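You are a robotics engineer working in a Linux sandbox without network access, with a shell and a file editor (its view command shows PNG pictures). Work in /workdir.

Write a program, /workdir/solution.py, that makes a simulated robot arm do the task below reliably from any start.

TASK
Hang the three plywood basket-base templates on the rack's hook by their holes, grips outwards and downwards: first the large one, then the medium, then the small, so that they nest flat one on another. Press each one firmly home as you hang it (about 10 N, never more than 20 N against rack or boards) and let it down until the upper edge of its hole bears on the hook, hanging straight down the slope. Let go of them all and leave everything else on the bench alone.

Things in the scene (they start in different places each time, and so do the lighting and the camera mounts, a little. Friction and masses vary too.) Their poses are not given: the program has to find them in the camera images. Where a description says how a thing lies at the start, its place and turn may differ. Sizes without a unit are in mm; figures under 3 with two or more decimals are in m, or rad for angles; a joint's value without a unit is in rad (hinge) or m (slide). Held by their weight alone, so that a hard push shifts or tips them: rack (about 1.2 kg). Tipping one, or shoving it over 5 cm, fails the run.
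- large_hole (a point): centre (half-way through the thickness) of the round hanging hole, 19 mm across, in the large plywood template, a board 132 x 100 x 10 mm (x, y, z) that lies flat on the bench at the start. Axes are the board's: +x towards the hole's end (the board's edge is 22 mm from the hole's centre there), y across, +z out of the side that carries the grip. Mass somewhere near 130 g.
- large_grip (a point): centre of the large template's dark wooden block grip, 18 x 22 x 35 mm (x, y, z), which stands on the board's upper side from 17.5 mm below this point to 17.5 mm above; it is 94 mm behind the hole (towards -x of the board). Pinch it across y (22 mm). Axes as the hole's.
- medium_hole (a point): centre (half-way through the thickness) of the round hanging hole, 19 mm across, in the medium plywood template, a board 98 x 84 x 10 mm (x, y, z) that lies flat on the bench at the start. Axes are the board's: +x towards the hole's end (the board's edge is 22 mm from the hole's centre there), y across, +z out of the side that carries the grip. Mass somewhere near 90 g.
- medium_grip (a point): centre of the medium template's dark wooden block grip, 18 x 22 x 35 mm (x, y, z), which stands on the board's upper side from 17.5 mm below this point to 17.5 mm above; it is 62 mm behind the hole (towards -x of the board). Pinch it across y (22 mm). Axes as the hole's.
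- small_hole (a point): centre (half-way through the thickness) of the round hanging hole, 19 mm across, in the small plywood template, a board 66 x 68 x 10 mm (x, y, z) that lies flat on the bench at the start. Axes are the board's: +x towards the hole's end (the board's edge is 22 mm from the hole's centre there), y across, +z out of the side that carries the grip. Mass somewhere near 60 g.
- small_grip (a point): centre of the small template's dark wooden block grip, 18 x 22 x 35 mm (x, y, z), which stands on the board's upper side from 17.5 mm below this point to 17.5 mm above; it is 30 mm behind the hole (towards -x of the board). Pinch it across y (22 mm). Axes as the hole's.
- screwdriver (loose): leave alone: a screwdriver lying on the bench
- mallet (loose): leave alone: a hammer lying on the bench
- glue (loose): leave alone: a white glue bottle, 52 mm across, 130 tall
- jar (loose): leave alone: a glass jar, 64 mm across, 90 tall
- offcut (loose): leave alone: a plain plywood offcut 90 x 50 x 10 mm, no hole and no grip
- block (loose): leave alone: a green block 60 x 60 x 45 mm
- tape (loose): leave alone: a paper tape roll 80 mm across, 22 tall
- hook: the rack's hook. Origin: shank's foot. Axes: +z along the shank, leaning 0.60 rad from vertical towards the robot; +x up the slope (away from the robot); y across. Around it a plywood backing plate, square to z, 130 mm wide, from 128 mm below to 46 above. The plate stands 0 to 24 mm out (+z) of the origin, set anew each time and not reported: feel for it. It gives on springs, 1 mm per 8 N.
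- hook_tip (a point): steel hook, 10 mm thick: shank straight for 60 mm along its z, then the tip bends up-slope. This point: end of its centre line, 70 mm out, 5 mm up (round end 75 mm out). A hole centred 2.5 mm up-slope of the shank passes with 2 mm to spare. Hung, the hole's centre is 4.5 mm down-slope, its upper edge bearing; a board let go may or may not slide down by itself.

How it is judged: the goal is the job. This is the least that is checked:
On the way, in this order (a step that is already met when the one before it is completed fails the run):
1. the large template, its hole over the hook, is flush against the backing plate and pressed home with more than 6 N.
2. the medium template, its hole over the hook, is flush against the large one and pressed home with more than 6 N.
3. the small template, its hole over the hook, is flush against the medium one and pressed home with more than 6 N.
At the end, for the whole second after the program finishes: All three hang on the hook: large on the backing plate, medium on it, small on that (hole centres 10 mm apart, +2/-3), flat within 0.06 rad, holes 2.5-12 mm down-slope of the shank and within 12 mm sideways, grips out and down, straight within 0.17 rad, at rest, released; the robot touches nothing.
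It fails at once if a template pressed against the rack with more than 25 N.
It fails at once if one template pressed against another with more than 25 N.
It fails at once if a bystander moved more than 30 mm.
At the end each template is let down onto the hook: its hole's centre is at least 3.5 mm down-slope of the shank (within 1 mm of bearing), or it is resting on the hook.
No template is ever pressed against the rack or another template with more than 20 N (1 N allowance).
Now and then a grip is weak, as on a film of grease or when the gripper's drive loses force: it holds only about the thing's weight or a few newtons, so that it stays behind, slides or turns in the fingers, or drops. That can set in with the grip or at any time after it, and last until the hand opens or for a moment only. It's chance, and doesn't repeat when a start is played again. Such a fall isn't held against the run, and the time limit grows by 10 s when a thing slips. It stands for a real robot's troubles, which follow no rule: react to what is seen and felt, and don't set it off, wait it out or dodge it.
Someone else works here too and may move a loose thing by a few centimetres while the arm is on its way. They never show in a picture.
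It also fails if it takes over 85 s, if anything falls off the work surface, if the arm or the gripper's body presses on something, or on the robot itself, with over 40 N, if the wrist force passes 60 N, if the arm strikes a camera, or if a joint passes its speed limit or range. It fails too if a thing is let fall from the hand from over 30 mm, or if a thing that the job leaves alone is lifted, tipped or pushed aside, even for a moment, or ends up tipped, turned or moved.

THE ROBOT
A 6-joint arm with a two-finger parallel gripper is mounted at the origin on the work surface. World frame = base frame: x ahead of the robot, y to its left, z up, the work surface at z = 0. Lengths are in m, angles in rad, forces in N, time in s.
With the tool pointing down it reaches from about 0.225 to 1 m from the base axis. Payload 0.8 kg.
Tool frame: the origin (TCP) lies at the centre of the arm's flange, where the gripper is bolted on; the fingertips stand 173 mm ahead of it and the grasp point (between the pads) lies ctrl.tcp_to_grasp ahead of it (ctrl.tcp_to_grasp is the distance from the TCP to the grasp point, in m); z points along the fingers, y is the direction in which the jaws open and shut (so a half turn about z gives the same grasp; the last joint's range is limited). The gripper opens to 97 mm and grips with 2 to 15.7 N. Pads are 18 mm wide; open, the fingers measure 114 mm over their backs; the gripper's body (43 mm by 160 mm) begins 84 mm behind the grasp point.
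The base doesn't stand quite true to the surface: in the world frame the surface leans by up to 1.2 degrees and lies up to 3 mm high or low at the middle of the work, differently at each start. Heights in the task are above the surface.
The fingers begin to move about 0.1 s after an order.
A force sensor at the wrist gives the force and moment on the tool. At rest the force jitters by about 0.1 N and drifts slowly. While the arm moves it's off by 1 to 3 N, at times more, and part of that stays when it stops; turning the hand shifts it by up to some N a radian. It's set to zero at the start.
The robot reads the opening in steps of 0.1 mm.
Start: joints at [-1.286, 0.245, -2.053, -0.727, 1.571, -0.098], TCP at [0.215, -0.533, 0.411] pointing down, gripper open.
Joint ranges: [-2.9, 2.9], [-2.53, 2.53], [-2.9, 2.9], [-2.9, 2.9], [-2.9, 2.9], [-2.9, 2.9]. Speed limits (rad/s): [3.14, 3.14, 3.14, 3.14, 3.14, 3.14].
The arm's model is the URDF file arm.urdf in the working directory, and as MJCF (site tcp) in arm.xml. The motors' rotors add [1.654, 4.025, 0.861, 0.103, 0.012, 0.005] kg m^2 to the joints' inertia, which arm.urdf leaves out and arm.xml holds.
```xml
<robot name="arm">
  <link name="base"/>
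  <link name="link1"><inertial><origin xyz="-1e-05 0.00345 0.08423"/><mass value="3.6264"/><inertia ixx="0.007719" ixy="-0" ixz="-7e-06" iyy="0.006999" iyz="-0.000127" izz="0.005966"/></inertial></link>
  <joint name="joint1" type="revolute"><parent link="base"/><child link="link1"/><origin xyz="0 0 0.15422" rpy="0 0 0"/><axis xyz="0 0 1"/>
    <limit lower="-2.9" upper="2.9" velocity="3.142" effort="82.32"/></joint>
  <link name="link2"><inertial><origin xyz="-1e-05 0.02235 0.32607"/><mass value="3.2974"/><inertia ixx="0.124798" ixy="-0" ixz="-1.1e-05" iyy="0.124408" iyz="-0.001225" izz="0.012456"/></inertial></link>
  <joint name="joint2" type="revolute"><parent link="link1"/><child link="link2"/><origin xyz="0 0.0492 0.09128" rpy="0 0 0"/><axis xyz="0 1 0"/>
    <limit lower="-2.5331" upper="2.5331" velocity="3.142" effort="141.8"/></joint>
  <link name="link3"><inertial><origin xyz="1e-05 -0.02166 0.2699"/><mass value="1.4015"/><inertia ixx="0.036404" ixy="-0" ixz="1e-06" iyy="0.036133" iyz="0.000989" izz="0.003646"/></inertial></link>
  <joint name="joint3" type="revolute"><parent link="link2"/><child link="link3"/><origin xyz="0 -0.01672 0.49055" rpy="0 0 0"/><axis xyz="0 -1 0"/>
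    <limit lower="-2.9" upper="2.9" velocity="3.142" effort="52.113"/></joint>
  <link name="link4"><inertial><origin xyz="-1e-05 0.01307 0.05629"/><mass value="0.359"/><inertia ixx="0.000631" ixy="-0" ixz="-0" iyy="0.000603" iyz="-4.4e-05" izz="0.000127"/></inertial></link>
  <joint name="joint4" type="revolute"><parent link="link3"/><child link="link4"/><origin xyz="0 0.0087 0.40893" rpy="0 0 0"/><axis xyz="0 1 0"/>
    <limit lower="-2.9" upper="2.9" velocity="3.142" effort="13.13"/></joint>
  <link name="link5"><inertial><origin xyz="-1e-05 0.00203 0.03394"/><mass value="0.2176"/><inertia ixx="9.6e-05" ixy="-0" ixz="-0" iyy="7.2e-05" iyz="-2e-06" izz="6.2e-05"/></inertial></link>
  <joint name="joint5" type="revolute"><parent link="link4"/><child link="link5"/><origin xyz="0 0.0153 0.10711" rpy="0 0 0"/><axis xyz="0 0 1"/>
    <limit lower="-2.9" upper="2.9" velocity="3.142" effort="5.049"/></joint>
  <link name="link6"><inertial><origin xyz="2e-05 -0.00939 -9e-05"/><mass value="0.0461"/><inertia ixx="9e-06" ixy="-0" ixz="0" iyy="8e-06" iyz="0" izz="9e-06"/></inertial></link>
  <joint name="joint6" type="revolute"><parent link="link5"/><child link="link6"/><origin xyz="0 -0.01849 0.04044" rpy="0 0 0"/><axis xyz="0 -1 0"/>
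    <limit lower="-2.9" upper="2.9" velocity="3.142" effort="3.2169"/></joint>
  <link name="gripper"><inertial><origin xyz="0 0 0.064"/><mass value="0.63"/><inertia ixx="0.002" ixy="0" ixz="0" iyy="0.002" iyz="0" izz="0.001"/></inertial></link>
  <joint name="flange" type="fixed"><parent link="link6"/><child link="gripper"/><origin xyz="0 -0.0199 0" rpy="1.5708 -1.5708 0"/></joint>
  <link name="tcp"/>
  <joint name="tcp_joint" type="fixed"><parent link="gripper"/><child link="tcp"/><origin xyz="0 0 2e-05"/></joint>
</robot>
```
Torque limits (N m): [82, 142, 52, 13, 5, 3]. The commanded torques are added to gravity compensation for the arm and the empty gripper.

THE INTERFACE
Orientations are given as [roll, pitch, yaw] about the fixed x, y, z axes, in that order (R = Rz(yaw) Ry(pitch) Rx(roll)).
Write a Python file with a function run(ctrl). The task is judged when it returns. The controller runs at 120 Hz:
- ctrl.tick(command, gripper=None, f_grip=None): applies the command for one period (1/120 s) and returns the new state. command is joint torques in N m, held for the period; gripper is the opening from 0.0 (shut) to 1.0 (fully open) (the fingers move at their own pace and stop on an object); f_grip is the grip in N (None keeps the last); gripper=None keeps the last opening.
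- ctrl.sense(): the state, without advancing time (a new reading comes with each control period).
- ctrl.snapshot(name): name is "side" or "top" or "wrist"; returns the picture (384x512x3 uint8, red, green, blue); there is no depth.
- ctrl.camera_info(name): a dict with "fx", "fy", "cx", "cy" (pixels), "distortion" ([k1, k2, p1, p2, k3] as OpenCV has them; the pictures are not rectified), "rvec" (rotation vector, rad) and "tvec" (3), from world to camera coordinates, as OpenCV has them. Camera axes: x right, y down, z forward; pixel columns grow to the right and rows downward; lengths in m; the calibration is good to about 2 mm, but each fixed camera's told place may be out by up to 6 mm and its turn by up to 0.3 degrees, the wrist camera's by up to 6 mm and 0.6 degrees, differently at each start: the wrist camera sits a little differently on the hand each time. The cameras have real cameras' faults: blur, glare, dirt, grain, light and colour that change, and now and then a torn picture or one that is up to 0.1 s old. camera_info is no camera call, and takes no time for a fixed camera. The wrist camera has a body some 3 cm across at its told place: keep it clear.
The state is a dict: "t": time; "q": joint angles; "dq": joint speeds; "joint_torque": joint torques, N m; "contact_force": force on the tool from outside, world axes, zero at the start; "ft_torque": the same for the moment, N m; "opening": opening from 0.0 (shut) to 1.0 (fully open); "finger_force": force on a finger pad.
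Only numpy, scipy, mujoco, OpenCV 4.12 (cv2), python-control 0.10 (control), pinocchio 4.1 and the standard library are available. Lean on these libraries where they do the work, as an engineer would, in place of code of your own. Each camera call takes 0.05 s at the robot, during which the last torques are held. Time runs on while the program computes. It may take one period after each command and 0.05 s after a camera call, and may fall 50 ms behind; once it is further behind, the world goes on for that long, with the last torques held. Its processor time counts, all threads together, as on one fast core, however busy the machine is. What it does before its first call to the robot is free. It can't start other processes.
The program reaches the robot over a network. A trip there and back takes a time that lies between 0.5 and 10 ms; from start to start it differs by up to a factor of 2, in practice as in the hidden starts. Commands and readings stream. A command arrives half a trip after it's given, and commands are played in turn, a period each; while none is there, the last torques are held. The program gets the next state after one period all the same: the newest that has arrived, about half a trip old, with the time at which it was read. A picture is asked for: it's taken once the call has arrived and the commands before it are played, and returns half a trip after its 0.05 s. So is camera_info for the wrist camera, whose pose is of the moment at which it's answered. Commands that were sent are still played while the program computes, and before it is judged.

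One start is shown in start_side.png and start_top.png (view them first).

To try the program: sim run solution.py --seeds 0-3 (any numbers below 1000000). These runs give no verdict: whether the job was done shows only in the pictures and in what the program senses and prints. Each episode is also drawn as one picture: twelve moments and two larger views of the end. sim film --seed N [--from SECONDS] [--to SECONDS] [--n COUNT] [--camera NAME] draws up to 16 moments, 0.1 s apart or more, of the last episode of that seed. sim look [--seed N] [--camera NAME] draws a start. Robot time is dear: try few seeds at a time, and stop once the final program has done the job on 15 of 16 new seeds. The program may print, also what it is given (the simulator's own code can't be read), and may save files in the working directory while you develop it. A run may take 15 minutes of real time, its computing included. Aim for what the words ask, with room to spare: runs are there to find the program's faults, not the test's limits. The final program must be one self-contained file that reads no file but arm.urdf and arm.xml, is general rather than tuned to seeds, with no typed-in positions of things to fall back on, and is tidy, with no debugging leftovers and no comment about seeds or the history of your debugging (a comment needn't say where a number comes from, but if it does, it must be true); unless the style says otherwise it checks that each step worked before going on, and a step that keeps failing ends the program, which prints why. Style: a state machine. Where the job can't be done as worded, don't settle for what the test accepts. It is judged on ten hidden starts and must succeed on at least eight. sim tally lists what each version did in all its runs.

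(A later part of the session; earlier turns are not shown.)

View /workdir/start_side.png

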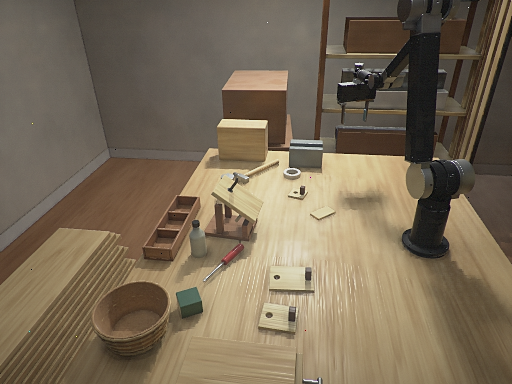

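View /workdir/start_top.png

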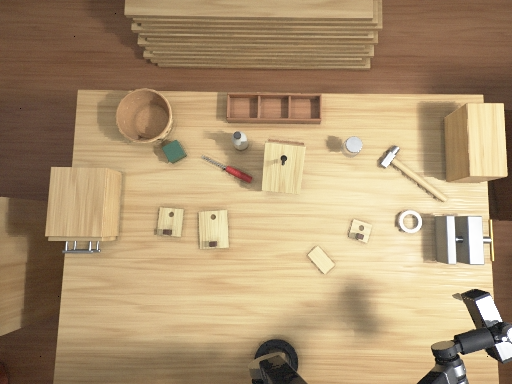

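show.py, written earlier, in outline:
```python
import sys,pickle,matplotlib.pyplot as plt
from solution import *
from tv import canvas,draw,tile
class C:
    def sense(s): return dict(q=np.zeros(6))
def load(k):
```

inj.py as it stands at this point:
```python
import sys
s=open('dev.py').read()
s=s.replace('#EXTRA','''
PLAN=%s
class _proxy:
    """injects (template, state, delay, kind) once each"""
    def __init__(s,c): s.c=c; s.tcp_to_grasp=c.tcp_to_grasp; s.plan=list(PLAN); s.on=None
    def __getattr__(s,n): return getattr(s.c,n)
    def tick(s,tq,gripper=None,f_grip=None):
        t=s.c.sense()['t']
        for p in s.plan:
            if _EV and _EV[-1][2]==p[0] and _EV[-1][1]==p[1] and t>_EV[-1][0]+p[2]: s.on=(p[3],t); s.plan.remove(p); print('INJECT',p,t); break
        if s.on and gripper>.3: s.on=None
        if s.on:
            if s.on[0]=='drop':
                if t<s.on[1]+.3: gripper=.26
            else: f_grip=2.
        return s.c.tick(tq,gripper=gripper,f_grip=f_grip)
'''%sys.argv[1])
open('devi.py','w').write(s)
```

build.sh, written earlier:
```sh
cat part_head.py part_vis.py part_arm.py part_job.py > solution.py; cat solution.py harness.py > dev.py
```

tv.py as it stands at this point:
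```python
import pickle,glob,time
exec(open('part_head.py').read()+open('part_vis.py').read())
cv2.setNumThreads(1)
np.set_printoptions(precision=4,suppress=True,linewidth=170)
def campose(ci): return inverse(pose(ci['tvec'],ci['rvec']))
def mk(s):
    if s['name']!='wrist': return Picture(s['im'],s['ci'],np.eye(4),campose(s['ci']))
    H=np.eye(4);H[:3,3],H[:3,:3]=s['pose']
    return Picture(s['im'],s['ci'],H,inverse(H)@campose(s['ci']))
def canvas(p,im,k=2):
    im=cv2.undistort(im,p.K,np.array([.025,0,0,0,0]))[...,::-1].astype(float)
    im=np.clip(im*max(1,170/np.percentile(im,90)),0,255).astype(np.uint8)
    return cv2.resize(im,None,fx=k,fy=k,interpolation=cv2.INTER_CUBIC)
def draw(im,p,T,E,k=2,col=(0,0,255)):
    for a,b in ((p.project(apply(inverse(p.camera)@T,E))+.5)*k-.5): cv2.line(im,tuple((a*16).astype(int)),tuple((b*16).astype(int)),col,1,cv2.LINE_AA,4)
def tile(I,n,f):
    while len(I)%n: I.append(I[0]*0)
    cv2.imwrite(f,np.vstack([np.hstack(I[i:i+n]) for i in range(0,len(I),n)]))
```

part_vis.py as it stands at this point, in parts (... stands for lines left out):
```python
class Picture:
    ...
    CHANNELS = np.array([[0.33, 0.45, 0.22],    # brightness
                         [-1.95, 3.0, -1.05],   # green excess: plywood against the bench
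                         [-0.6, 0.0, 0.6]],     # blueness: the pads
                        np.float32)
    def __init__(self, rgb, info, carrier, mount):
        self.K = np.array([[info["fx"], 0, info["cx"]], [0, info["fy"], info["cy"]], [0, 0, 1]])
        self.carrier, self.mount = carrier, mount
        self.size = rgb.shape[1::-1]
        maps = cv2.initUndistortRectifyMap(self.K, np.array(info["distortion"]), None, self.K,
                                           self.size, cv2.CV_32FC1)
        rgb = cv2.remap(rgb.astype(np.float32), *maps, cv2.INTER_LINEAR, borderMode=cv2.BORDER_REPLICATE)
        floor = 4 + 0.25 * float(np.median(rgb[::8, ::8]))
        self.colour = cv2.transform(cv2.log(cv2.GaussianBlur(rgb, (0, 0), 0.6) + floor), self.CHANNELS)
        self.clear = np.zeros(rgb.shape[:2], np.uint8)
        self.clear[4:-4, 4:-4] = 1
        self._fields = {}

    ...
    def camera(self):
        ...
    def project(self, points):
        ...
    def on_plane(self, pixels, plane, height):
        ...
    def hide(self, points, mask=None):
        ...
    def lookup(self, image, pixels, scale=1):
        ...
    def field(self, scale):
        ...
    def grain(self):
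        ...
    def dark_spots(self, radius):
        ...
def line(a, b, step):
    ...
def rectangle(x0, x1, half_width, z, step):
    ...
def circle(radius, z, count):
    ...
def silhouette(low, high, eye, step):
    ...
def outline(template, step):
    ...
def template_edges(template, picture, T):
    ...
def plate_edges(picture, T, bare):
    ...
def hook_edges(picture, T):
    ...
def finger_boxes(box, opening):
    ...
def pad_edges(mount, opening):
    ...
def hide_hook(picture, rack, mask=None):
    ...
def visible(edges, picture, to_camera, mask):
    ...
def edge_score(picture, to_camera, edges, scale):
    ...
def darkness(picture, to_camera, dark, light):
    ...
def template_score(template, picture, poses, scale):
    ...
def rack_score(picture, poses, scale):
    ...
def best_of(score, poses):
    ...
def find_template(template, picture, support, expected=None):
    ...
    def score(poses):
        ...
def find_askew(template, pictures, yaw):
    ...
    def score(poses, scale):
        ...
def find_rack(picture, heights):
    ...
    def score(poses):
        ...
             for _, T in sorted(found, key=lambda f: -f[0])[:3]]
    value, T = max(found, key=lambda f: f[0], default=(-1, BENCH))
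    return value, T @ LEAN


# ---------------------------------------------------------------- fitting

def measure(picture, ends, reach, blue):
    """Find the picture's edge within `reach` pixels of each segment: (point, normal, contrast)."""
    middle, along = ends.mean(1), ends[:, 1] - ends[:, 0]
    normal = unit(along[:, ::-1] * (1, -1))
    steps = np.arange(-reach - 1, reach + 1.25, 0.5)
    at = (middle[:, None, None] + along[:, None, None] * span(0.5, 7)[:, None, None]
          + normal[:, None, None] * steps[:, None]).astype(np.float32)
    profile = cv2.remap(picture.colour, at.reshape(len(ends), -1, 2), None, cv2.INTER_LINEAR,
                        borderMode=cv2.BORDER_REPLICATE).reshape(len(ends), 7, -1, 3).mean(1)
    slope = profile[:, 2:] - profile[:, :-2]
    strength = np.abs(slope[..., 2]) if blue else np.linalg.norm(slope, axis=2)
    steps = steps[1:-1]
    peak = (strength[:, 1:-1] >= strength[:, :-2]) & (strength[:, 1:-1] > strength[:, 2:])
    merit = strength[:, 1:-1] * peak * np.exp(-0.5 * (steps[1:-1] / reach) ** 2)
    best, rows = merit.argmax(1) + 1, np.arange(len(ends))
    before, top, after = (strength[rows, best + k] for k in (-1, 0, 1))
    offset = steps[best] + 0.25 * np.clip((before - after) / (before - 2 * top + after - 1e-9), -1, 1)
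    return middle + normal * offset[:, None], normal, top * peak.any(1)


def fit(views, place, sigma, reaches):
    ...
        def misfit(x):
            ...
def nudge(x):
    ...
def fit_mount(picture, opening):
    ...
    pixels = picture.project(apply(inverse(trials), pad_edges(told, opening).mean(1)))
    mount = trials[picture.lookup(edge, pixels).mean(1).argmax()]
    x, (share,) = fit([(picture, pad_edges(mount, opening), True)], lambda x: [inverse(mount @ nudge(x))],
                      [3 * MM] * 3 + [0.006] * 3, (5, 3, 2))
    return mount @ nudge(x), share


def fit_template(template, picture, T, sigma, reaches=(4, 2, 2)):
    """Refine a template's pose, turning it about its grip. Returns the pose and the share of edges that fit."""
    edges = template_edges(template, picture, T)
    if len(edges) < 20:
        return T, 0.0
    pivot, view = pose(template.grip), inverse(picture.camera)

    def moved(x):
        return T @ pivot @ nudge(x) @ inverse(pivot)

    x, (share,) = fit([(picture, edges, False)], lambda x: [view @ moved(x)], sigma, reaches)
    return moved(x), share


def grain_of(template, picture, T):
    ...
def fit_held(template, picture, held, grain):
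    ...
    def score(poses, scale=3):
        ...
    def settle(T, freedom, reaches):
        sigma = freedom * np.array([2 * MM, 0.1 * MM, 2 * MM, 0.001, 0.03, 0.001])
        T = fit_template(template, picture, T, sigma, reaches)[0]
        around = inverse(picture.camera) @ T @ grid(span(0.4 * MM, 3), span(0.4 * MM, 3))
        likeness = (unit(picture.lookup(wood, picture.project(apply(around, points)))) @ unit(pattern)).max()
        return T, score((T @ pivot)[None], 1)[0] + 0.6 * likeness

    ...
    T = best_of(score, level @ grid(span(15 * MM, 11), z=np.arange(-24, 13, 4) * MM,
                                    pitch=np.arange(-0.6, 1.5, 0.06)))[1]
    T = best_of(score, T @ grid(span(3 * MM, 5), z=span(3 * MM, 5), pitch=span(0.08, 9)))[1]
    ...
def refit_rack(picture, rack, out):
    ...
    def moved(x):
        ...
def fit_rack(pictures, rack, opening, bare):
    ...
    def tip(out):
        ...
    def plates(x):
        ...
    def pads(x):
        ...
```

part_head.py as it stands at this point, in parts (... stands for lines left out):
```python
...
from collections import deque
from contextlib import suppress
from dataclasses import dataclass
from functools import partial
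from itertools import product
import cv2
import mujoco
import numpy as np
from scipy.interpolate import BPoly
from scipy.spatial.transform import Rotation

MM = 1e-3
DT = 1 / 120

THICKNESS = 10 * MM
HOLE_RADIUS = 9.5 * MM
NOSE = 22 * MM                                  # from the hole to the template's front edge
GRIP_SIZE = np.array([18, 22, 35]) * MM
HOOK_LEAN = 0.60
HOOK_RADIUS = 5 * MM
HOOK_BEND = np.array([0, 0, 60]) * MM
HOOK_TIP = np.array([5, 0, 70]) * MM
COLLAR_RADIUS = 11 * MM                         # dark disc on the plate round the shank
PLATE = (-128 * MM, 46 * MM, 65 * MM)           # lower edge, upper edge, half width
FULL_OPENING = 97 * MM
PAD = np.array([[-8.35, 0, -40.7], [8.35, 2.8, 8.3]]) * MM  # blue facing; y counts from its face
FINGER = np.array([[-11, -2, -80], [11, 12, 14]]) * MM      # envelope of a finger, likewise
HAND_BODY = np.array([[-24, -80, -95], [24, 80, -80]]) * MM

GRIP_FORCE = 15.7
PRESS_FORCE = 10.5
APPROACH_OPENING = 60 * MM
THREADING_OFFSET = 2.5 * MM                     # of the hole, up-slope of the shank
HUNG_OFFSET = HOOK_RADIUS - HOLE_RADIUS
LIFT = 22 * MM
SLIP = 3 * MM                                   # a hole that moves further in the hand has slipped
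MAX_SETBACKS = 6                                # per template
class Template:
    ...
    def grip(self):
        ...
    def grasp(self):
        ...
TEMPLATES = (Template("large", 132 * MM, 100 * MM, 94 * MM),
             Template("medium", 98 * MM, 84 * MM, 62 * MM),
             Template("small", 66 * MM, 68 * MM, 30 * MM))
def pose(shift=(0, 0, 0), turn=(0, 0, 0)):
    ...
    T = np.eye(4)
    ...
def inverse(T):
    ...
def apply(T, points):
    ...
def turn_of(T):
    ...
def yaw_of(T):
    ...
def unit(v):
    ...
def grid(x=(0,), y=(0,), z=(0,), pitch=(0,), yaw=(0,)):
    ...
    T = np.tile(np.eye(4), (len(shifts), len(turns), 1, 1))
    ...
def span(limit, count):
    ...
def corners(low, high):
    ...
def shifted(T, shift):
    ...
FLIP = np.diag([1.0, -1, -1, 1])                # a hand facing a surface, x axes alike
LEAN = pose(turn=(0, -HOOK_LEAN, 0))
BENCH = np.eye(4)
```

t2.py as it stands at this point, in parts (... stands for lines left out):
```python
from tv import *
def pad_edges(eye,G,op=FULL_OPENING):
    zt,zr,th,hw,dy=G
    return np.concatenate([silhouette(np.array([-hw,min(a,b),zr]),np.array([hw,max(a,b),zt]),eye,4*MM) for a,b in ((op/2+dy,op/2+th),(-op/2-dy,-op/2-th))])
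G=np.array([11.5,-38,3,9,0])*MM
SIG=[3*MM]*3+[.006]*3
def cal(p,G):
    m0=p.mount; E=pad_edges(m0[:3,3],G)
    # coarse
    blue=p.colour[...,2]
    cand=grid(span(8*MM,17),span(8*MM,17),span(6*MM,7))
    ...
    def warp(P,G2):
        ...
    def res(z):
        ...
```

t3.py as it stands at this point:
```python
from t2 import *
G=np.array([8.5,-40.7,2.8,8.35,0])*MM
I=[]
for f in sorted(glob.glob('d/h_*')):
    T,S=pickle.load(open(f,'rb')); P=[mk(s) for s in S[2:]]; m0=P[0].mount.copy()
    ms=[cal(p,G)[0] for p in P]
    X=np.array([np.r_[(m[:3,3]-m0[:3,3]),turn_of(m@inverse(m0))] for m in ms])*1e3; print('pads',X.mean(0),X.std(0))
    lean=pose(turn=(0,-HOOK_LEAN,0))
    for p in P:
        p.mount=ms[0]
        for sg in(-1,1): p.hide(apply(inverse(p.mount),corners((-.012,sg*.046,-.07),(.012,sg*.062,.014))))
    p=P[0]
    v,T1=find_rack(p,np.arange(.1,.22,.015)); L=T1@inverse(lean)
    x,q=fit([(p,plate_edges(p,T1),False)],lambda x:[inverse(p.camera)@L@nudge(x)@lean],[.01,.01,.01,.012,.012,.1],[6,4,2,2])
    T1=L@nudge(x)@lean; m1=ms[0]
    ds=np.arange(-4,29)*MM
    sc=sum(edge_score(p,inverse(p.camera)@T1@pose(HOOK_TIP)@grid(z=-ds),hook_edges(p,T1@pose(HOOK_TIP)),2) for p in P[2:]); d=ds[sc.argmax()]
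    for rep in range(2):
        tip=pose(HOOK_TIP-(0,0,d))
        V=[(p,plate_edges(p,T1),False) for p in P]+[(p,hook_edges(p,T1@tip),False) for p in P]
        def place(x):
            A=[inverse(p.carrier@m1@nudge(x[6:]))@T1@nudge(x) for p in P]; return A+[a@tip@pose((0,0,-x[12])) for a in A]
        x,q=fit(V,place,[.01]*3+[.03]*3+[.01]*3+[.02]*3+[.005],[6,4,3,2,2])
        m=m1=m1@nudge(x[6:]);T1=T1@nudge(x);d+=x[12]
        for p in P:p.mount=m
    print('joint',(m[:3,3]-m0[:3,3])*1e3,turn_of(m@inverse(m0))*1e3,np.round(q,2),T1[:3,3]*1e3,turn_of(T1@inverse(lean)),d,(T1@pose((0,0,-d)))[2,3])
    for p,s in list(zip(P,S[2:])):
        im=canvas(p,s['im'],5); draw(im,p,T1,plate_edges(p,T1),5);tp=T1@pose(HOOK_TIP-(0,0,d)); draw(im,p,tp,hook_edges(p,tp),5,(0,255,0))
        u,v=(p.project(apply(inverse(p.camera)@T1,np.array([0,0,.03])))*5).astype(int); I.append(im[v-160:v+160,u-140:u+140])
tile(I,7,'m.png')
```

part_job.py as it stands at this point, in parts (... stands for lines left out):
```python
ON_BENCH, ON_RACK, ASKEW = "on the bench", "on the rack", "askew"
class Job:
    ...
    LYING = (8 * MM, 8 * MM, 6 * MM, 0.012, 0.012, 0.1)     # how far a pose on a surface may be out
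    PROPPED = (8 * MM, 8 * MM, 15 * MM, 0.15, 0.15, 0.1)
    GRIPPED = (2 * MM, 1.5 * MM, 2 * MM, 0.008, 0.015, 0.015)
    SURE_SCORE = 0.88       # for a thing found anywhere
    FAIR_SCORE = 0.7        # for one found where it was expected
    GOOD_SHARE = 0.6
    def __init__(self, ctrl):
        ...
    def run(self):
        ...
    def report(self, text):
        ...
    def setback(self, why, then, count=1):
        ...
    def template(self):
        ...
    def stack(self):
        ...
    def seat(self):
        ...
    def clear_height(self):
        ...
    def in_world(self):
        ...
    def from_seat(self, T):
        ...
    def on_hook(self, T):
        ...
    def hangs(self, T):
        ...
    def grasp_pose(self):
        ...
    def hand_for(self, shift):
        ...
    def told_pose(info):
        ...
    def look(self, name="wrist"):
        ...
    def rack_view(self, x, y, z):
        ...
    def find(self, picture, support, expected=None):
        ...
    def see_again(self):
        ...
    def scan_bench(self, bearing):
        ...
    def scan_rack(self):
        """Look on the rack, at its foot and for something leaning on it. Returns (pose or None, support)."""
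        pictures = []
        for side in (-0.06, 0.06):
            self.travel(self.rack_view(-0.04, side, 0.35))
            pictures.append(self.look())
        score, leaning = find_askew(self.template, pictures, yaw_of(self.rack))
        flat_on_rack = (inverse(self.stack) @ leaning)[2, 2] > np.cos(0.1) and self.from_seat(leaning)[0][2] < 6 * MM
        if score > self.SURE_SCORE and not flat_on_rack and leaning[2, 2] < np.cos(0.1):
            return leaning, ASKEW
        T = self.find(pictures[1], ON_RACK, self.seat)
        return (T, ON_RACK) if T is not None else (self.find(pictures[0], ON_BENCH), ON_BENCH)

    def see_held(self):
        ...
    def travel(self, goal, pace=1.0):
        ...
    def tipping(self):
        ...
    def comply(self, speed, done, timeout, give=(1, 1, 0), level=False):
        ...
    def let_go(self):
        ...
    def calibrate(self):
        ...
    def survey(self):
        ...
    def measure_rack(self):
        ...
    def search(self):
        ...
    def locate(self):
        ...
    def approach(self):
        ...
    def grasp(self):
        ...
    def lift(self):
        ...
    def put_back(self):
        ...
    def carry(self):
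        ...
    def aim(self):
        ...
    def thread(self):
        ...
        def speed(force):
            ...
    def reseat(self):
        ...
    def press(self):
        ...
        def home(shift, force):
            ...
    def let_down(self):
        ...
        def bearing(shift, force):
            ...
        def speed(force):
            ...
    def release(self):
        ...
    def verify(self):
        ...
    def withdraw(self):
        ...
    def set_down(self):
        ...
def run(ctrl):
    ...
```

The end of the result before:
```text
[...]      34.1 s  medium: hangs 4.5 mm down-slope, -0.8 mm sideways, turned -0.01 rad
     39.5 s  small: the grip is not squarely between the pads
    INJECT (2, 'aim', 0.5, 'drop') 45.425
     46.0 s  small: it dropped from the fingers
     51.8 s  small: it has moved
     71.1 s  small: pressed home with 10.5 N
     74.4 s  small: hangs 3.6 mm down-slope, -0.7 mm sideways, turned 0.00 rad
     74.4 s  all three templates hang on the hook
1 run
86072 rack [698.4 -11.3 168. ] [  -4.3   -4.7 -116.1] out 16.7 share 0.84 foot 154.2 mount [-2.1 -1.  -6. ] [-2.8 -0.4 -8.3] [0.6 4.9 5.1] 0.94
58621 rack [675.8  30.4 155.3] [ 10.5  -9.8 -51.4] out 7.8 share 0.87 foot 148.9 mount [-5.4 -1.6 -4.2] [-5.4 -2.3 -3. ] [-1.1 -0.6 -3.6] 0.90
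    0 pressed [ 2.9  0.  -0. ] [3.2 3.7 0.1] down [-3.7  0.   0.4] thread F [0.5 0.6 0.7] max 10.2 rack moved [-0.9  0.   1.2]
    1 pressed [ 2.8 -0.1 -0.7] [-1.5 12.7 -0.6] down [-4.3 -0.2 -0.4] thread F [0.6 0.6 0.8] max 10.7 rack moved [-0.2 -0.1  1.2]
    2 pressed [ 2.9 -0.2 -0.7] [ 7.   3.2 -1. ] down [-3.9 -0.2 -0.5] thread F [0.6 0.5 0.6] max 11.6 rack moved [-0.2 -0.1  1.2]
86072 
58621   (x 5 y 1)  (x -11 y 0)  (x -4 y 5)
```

```bash
cd /workdir; python show.py 86072 10 27;  cp m.png m1.png; python show.py 58621 35 76; python -c "
import cv2,numpy as np
cv2.imwrite('m1.png',np.vstack([cv2.imread('m1.png')[:384],cv2.imread('m.png')[:1536]]))"
```

View /workdir/m1.png

View /workdir/p.png

```text
calibrate@0.0 survey@0.1 measure_rack@0.3 locate@5.5 approach@7.2 grasp@7.9 lift@9.3 carry@9.9 search@11.3 search@26.6
13.2 search find_template 0.88 find_template 0.56 find_template 0.57 fit 0.53 [590.3  61.3   1.7] fit 0.54 [589.7  60.7   6.4]
14.8 search
15.7 search find_askew 0.70 find_template 0.51 find_template 0.72 find_template 0.51 find_template 0.70 find_template 0.53 find_template 0.53
19.5 search find_template 0.62 find_template 0.53 find_template 0.53
21.2 search find_template 0.88 find_template 1.61 find_template 0.71
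23.5 search find_template 0.60 find_template 0.83 find_template 1.61
26.6 search find_template 0.90 find_template 1.77 find_template 0.80
calibrate@0.0 survey@0.1 measure_rack@0.3 locate@5.5 approach@7.3 grasp@8.1 lift@9.5 carry@10.1 aim@12.0 thread@13.2 press@15.5 let_down@16.9 release@18.2 verify@19.3 locate@20.0 approach@21.8 grasp@22.6 lift@23.9 carry@24.5 aim@26.2 thread@27.3 press@29.3 let_down@30.9 release@32.3 verify@33.4 locate@34.1 approach@36.2 grasp@37.0 locate@39.5 approach@40.2 grasp@41.0 lift@42.3 carry@42.9 aim@44.9 search@46.0 locate@48.3 approach@51.0 approach@51.8 grasp@52.4 lift@53.8 set_down@54.4 locate@61.2 approach@62.0 grasp@62.7 lift@64.1 carry@64.7 aim@66.7 thread@67.9 press@69.5 let_down@71.1 release@72.5 verify@73.7
36.2 locate find_template 1.51 fit 0.81 [518.9 362.1  10.1]
37.0 approach find_template 1.42 fit 0.63 [518.4 362.9   5.7]
38.4 grasp fit 0.76 [520.6 361.5  10.8]
38.5 grasp fit 0.76 [520.6 361.5  10.8]
40.2 locate find_template 1.52 fit 0.63 [530.  376.1   8.7]
41.0 approach find_template 1.40 fit 0.63 [529.5 376.4   7.3]
42.3 grasp fit 0.81 [530.2 376.4  11.8]
42.9 lift held 1.77 [0.5 0.4 4.5] [ 2.5 -9.8  8.8]
44.9 carry held 1.43 [0.4 0.4 4.5] [ 2.5 -9.   8.8]
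45.8 aim held 0.52 [23.1  0.6  5.2] [   4.5 -481.2    8.1]
45.9 aim
47.4 search
48.3 search find_askew 0.99
51.0 locate find_template 0.95 fit 0.74 [635.3  32.6 199.1]
51.8 approach find_template 1.03 fit 0.56 [618.2  29.8 211.6] fit 0.61 [619.3  31.  210. ]
52.4 approach find_template 1.03 fit 0.63 [623.6  31.3 206.2]
53.8 grasp fit 0.62 [624.5  30.9 206. ]
54.4 lift held 1.33 [ 9.  -0.1 15.6] [   1.9 -543.9  -10.4]
58.8 set_down held 1.13 [ 9.  -0.1 15.6] [   1.9 -543.5  -10.4]
62.0 locate find_template 1.52 fit 0.79 [529.5 377.2   8.5]
62.7 approach find_template 1.40 fit 0.63 [529.1 378.    6.3]
64.1 grasp fit 0.81 [530.  377.6  11.2]
64.7 lift held 1.78 [0.6 0.6 5. ] [  2.7 -10.4  11.1]
66.7 carry held 1.45 [0.6 0.6 5.1] [  2.7 -10.4  11.1]
67.6 aim held 1.56 [0.6 0.6 5.1] [  2.7 -10.6  11.1]
71.1 press held 1.34 [0.9 0.6 5.1] [  2.7 -11.6  11.1]
74.4 verify find_template 0.99 fit 0.67 [658.3  30.4 175.1]
```

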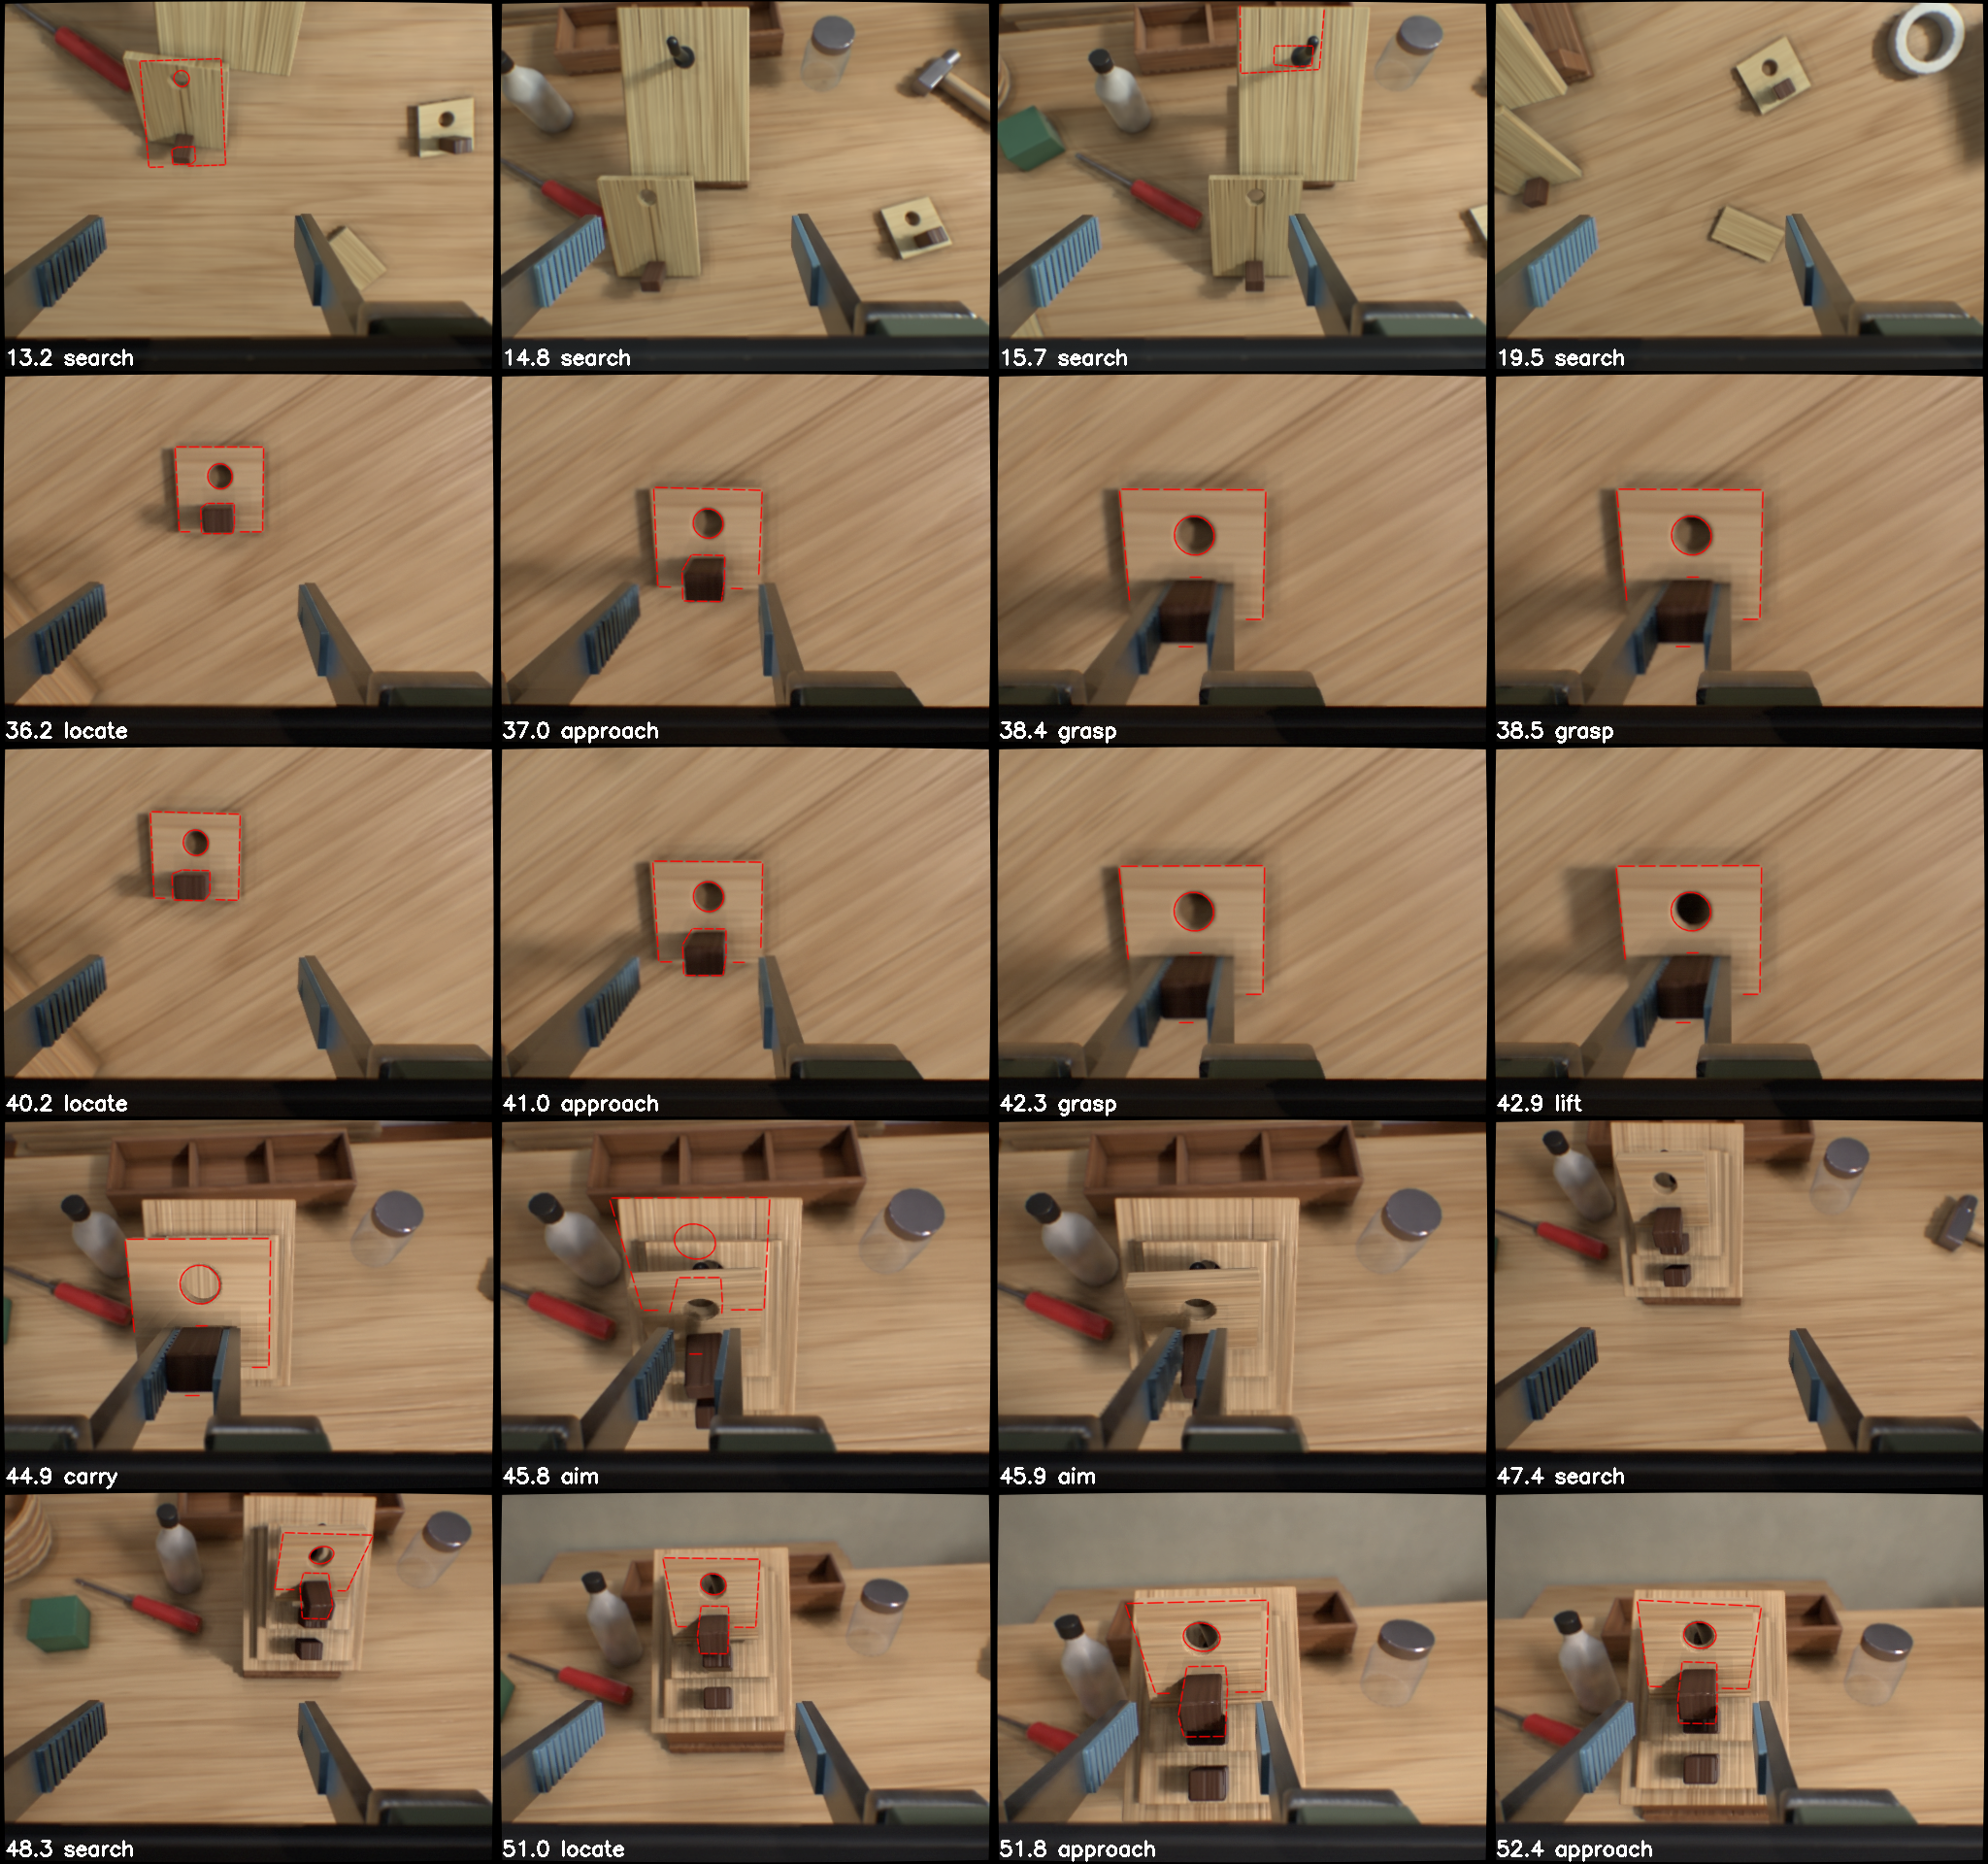

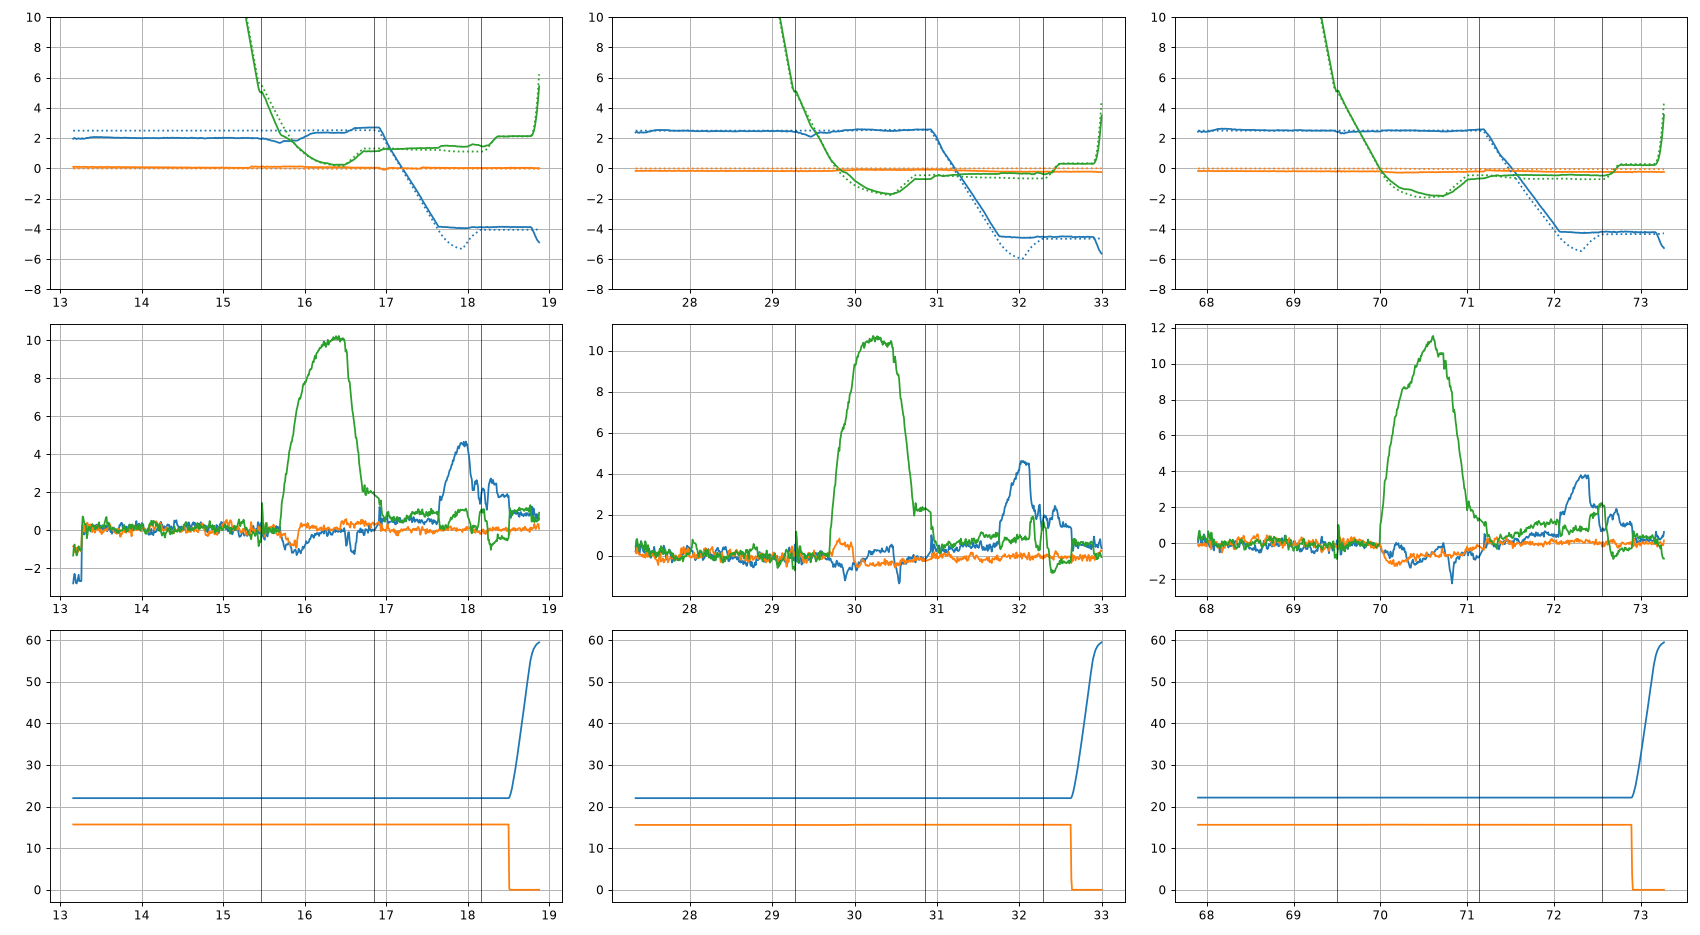

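```bash
cd /workdir; cp d/r_86072.pk d/x_a.pk; cp d/r_58621.pk d/x_b.pk; python - <<'E'
s=open('part_vis.py').read()
s=s.replace("        self.colour = cv2.transform(cv2.log(cv2.GaussianBlur(rgb, (0, 0), 0.6) + floor), self.CHANNELS)","        self.rgb = cv2.GaussianBlur(rgb, (0, 0), 0.6) + floor\n        self.colour = cv2.transform(cv2.log(self.rgb), self.CHANNELS)")
s=s.replace("cv2.remap(picture.colour, at","cv2.remap(picture.rgb, at").replace("    slope = profile[:, 2:] - profile[:, :-2]\n","    profile = profile ** GAMMA\n    slope = (profile[:, 2:] - profile[:, :-2]) / profile.mean(1, keepdims=True) / GAMMA @ picture.CHANNELS.T\n")
s=s.replace("def measure(","GAMMA = 1\ndef measure(")
open('part_vis.py','w').write(s)
E
sh build.sh; cat > t9.py <<'E'
from show import *
import glob,solution
D=[]
for f in glob.glob('d/r_*'):
    L,S,E=load(f[4:-3])
    for i,s in enumerate(S[:-2]):
        if [x['state'] for x in S[i:i+3]]==['locate','approach','grasp'] and S[i+2]['carrier'][2,3]<.06: D.append([(pic(x),x) for x in S[i:i+3]])
for g in (.01,1,1.6,2.2):
    solution.GAMMA=g; R={0:[],1:[],2:[]}
    for tr in D:
        k=tr[0][1]['k'];tp=TEMPLATES[k]; T0=[r for n,r in tr[2][1]['res'] if n=='fit_template'][0][0]; z=[];q=[]
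        for j,(p,s) in enumerate(tr):
            Ts=[r for n,r in s['res'] if n=='find_template'][0][1] if j<2 else T0
            T,sh=fit_template(tp,p,Ts,Job.LYING); z.append(apply(T,tp.grip)[2]*1e3);q.append(sh)
        R[k].append([z[0]-z[2],z[1]-z[2],min(q)*10])
    print(g,*[f'| {k}: mean {np.mean(R[k],0)} sd {np.std(R[k],0)} min {np.min(R[k],0)}' for k in R])
L,S,E=pickle.load(open('d/x_a.pk','rb')); P=[pic(s) for s in S if s['state']=='search'][1:3]
print(P[0].dark_spots(12*MM*338/(P[0].camera[2,3]-.1))[:14], P[0].camera[:3,3])
E
python t9.py
```

```text
0.01 | 0: mean [ 0.3 -0.8  7.4] sd [0.6 3.2 1. ] min [ -0.4 -10.9   4.5] | 1: mean [ 0.1 -0.2  7.4] sd [0.3 1.1 0.8] min [-0.4 -2.2  5.7] | 2: mean [-1.3 -2.6  6.7] sd [1.5 2.7 0.5] min [-4.  -6.4  6.3]
1 | 0: mean [ 0.1 -0.3  7.6] sd [0.4 1.7 0.6] min [-0.5 -5.1  6.1] | 1: mean [-0.2 -0.3  7.8] sd [0.3 0.7 0.5] min [-0.5 -1.1  6.9] | 2: mean [-1.  -1.8  7.2] sd [1.1 1.2 0.3] min [-3.4 -3.6  6.7]
1.6 | 0: mean [-0.1 -0.3  7.9] sd [0.3 1.4 0.6] min [-0.6 -4.4  6.4] | 1: mean [-0.3 -0.4  8.2] sd [0.2 0.4 0.2] min [-0.5 -0.9  7.9] | 2: mean [-0.8 -1.1  7.5] sd [1.  0.6 0.2] min [-3.1 -2.1  7.2]
2.2 | 0: mean [-0.3 -0.5  8. ] sd [0.3 1.3 0.7] min [-0.9 -4.5  5.9] | 1: mean [-0.3 -0.3  8.3] sd [0.2 0.2 0.2] min [-0.6 -0.9  8.1] | 2: mean [-0.8 -1.1  7.7] sd [0.7 0.5 0.2] min [-2.6 -1.8  7.3]
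[[190.  62.]
 [438. 247.]
 [428.  89.]
 [404. 257.]
 [116.  66.]
 [111.  17.]
 [ 83.  23.]
 [428. 223.]
 [212. 193.]
 [274.  54.]
 [ 97. 209.]
 [460.  91.]
 [330.  45.]
 [124. 127.]] [ 0.5 -0.   0.4]
```

```bash
cd /workdir; python - <<'E'
s=open('part_vis.py').read()
s=s.replace("GAMMA = 1\ndef measure(","def measure(").replace("    profile = profile ** GAMMA\n","    profile = profile ** GAMMA      # only in linear light is an edge steepest at its true place\n")
open('part_vis.py','w').write(s)
s=open('part_head.py').read()
s=s.replace("DT = 1 / 120\n","DT = 1 / 120\nGAMMA = 2.2\n")
open('part_head.py','w').write(s)
E
sh build.sh; export OMP_NUM_THREADS=1; sed -i 's/G=np.array(\[11.5,-38,3,9,0\])/G=np.array([8.3,-40.7,2.8,8.35,0])/' t2.py; python t2.py | tail -3; sed -i 's/plate_edges(p,T1)/plate_edges(p,T1,1)/g' t3.py; python t3.py | cut -c1-100; cat > t10.py <<'E'
from show import *
L,S,E=pickle.load(open('d/x_a.pk','rb')); V=[s for s in S if s['state']=='search'][1:3]; I=[]
for s in V:
    p=pic(s); im=canvas(p,s['rgb'],2); im[cv2.resize(p.clear,None,fx=2,fy=2)==0]//=2
    for i,u in enumerate(p.dark_spots(12*MM*338/(p.camera[2,3]-.1))[:25]): cv2.putText(im,str(i),tuple((u*2).astype(int)),0,.6,(255,0,0),2)
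    I.append(im)
tile(I,2,'m.png')
E
python t10.py
```

View /workdir/m.png

```text
[  8.5699 -41.0853   2.5787   8.3498  -0.4383] [-0.0214  0.164   0.0425 -0.0772 -0.0021  0.0101] [2.0103 2.0666 1.9614 1.0474 1.3864 0.65  ]
[  8.5958 -41.2462   2.6007   8.3306  -0.4356] [-0.0219  0.1615  0.0418 -0.0698 -0.013   0.0195] [2.0101 2.0603 1.926  1.0522 1.3333 0.626 ]
[  8.5963 -41.2681   2.5966   8.3337  -0.4347] [-0.0248  0.1595  0.0413 -0.0725 -0.0243 -0.0104] [2.0125 2.0572 1.9103 1.0517 1.3385 0.614 ]
pads [-2.3886 -0.2692 -1.5171  1.6656  0.9192  0.6003] [0.1129 0.1675 0.8942 1.2548 0.497  1.4092]
joint [-2.9038  0.4997 -0.9612] [7.1167 0.5929 1.3519] [1.   1.   1.   1.   1.   0.96 1.   0.77 0.54
pads [ 0.5849 -0.557   2.3493  3.0667  1.7156 -0.5287] [0.1424 0.2321 0.6568 0.9108 0.6302 1.0303]
joint [-0.4744 -0.4705  1.6965] [ 5.3097  7.2681 -4.1606] [1.   0.96 1.   1.   0.9  0.97 1.   0.46 0
pads [ 2.2415 -1.2846 -3.466   1.2576 -0.9673 -1.8909] [0.1517 0.0836 0.2766 0.8835 0.5254 0.8835]
joint [ 1.7226  0.0625 -3.1384] [ 4.0594 -3.9124  6.4645] [0.97 0.94 0.9  0.96 0.96 0.89 0.96 0.92 1
```

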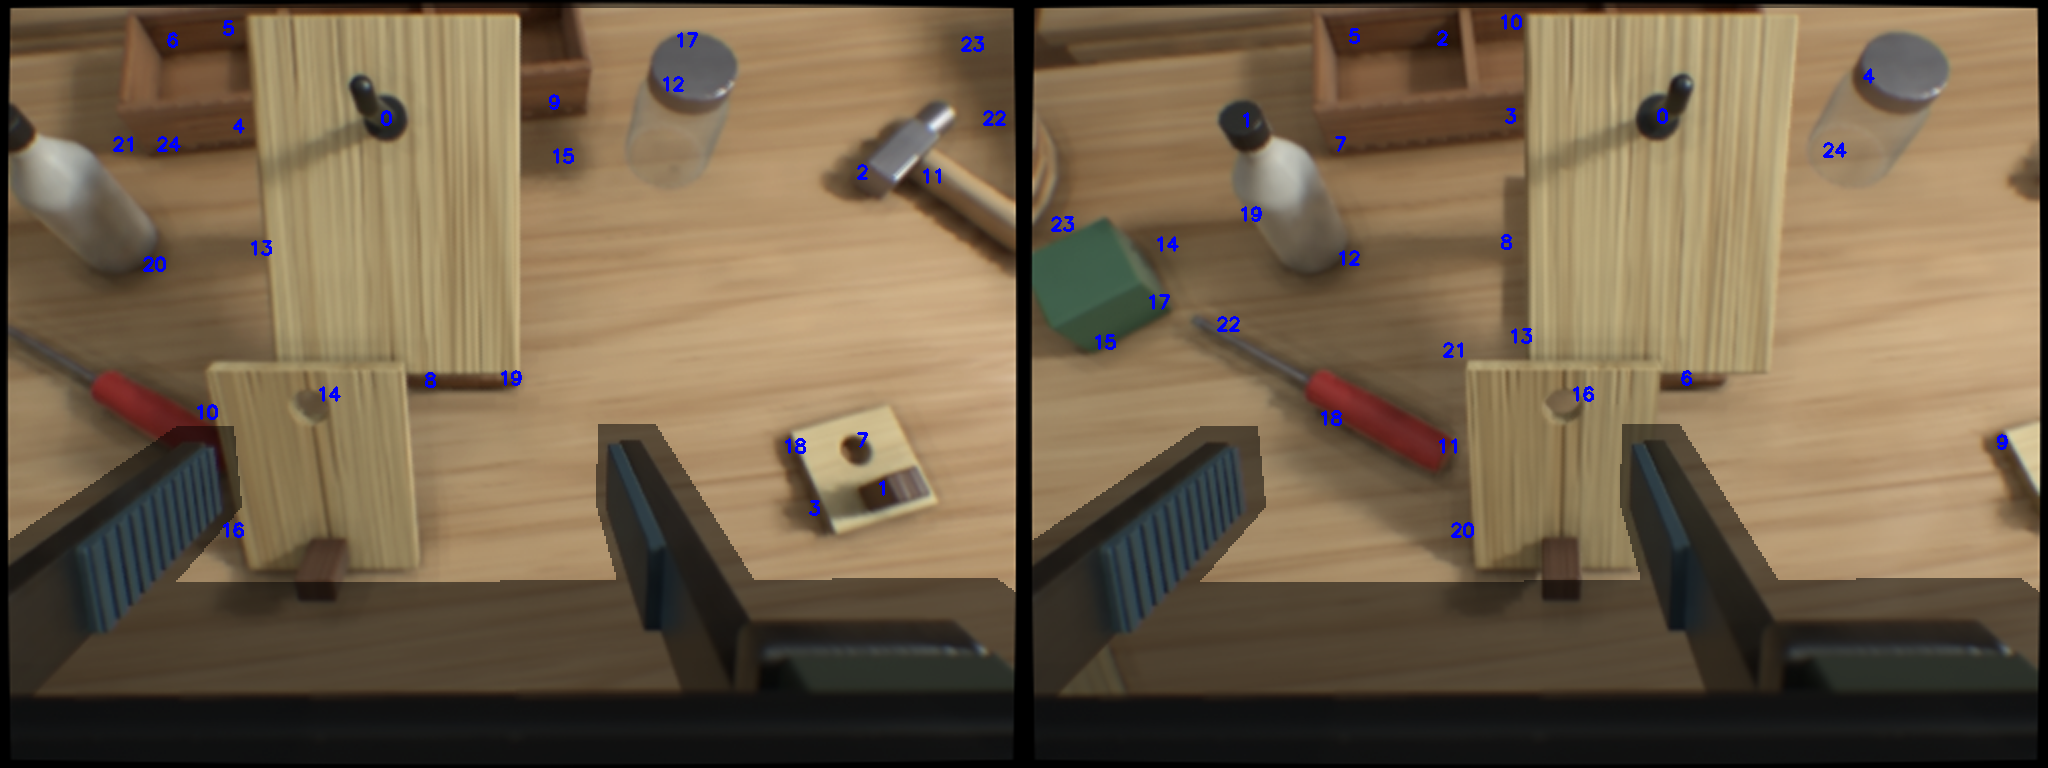

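```bash
cd /workdir; sed -i 's/\[\[-8.35, 0, -40.7\], \[8.35, 2.8, 8.3\]\]/[[-8.3, -0.4, -41.2], [8.3, 2.6, 8.6]]/; s/\[\[-24, -80, -95\], \[24, 80, -80\]\]/[[-21.5, -80, -100], [21.5, 80, -86]]/' part_head.py; sed -i 's/self.rack_view(-0.04, side, 0.35)/self.rack_view(-0.055, side, 0.38)/' part_job.py; sh build.sh
python inj.py "[(0,'carry',.8,'drop')]"; sim run devi.py --seeds 4 | grep -v drawn
python inj.py "[(1,'carry',.7,'drop'),(2,'lift',.05,'drop')]"; sim run devi.py --seeds 8 | grep -v drawn
python inj.py "[(0,'aim',1.0,'weak'),(1,'carry',1.6,'drop')]"; sim run devi.py --seeds 9 | grep -v drawn
```

```text
seed 4: ran (70.58 s, 2.52 s of it while the program computed)
  peaks (forces smoothed over 0.04 s; joint_speed as a share of its limit): {'wrist_N': 10.51, 'joint_speed': 0.55}
  printed:
    key 86072
    INJECT (0, 'carry', 0.8, 'drop') 10.7
     11.2 s  large: it dropped from the fingers
     37.9 s  large: pressed home with 10.1 N
     41.1 s  large: hangs 4.2 mm down-slope, 0.2 mm sideways, turned -0.00 rad
     52.0 s  medium: pressed home with 10.4 N
     55.2 s  medium: hangs 4.4 mm down-slope, 0.3 mm sideways, turned 0.00 rad
     65.9 s  small: pressed home with 9.9 N
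     69.2 s  small: hangs 4.2 mm down-slope, 0.1 mm sideways, turned -0.00 rad
     69.2 s  all three templates hang on the hook
1 run
seed 8: ran (61.26 s, 1.01 s of it while the program computed)
  peaks (forces smoothed over 0.04 s; joint_speed as a share of its limit): {'wrist_N': 10.51, 'joint_speed': 0.55}; upsets: ['large was moved 16 mm at 6.3 s']
  printed:
    key 9730
     16.4 s  large: pressed home with 9.8 N
     19.5 s  large: hangs 4.5 mm down-slope, -0.7 mm sideways, turned 0.00 rad
    INJECT (1, 'carry', 0.7, 'drop') 24.8
     25.5 s  medium: it dropped from the fingers
     38.0 s  medium: pressed home with 9.9 N
     41.1 s  medium: hangs 4.3 mm down-slope, -0.5 mm sideways, turned 0.00 rad
    INJECT (2, 'lift', 0.05, 'drop') 45.1833
     45.9 s  small: it slipped when lifted
     56.7 s  small: pressed home with 10.2 N
     59.9 s  small: hangs 4.1 mm down-slope, -0.2 mm sideways, turned -0.00 rad
     59.9 s  all three templates hang on the hook
1 run
seed 9: ran (62.08 s, 1.12 s of it while the program computed)
  peaks (forces smoothed over 0.04 s; joint_speed as a share of its limit): {'wrist_N': 10.73, 'joint_speed': 0.55}; upsets: ['large was moved 22 mm at 5.6 s']
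  printed:
    key 6569
    INJECT (0, 'aim', 1.0, 'weak') 11.9167
     16.7 s  large: pressed home with 10.1 N
     19.6 s  large: hangs 4.7 mm down-slope, -0.2 mm sideways, turned 0.00 rad
    INJECT (1, 'carry', 1.6, 'drop') 26.1167
     26.7 s  medium: it dropped from the fingers
     38.7 s  medium: pressed home with 10.0 N
     41.9 s  medium: hangs 4.7 mm down-slope, -0.0 mm sideways, turned -0.00 rad
     46.4 s  small: it slipped when lifted
     57.4 s  small: pressed home with 10.3 N
     60.7 s  small: hangs 4.4 mm down-slope, -0.2 mm sideways, turned 0.00 rad
     60.7 s  all three templates hang on the hook
1 run
```

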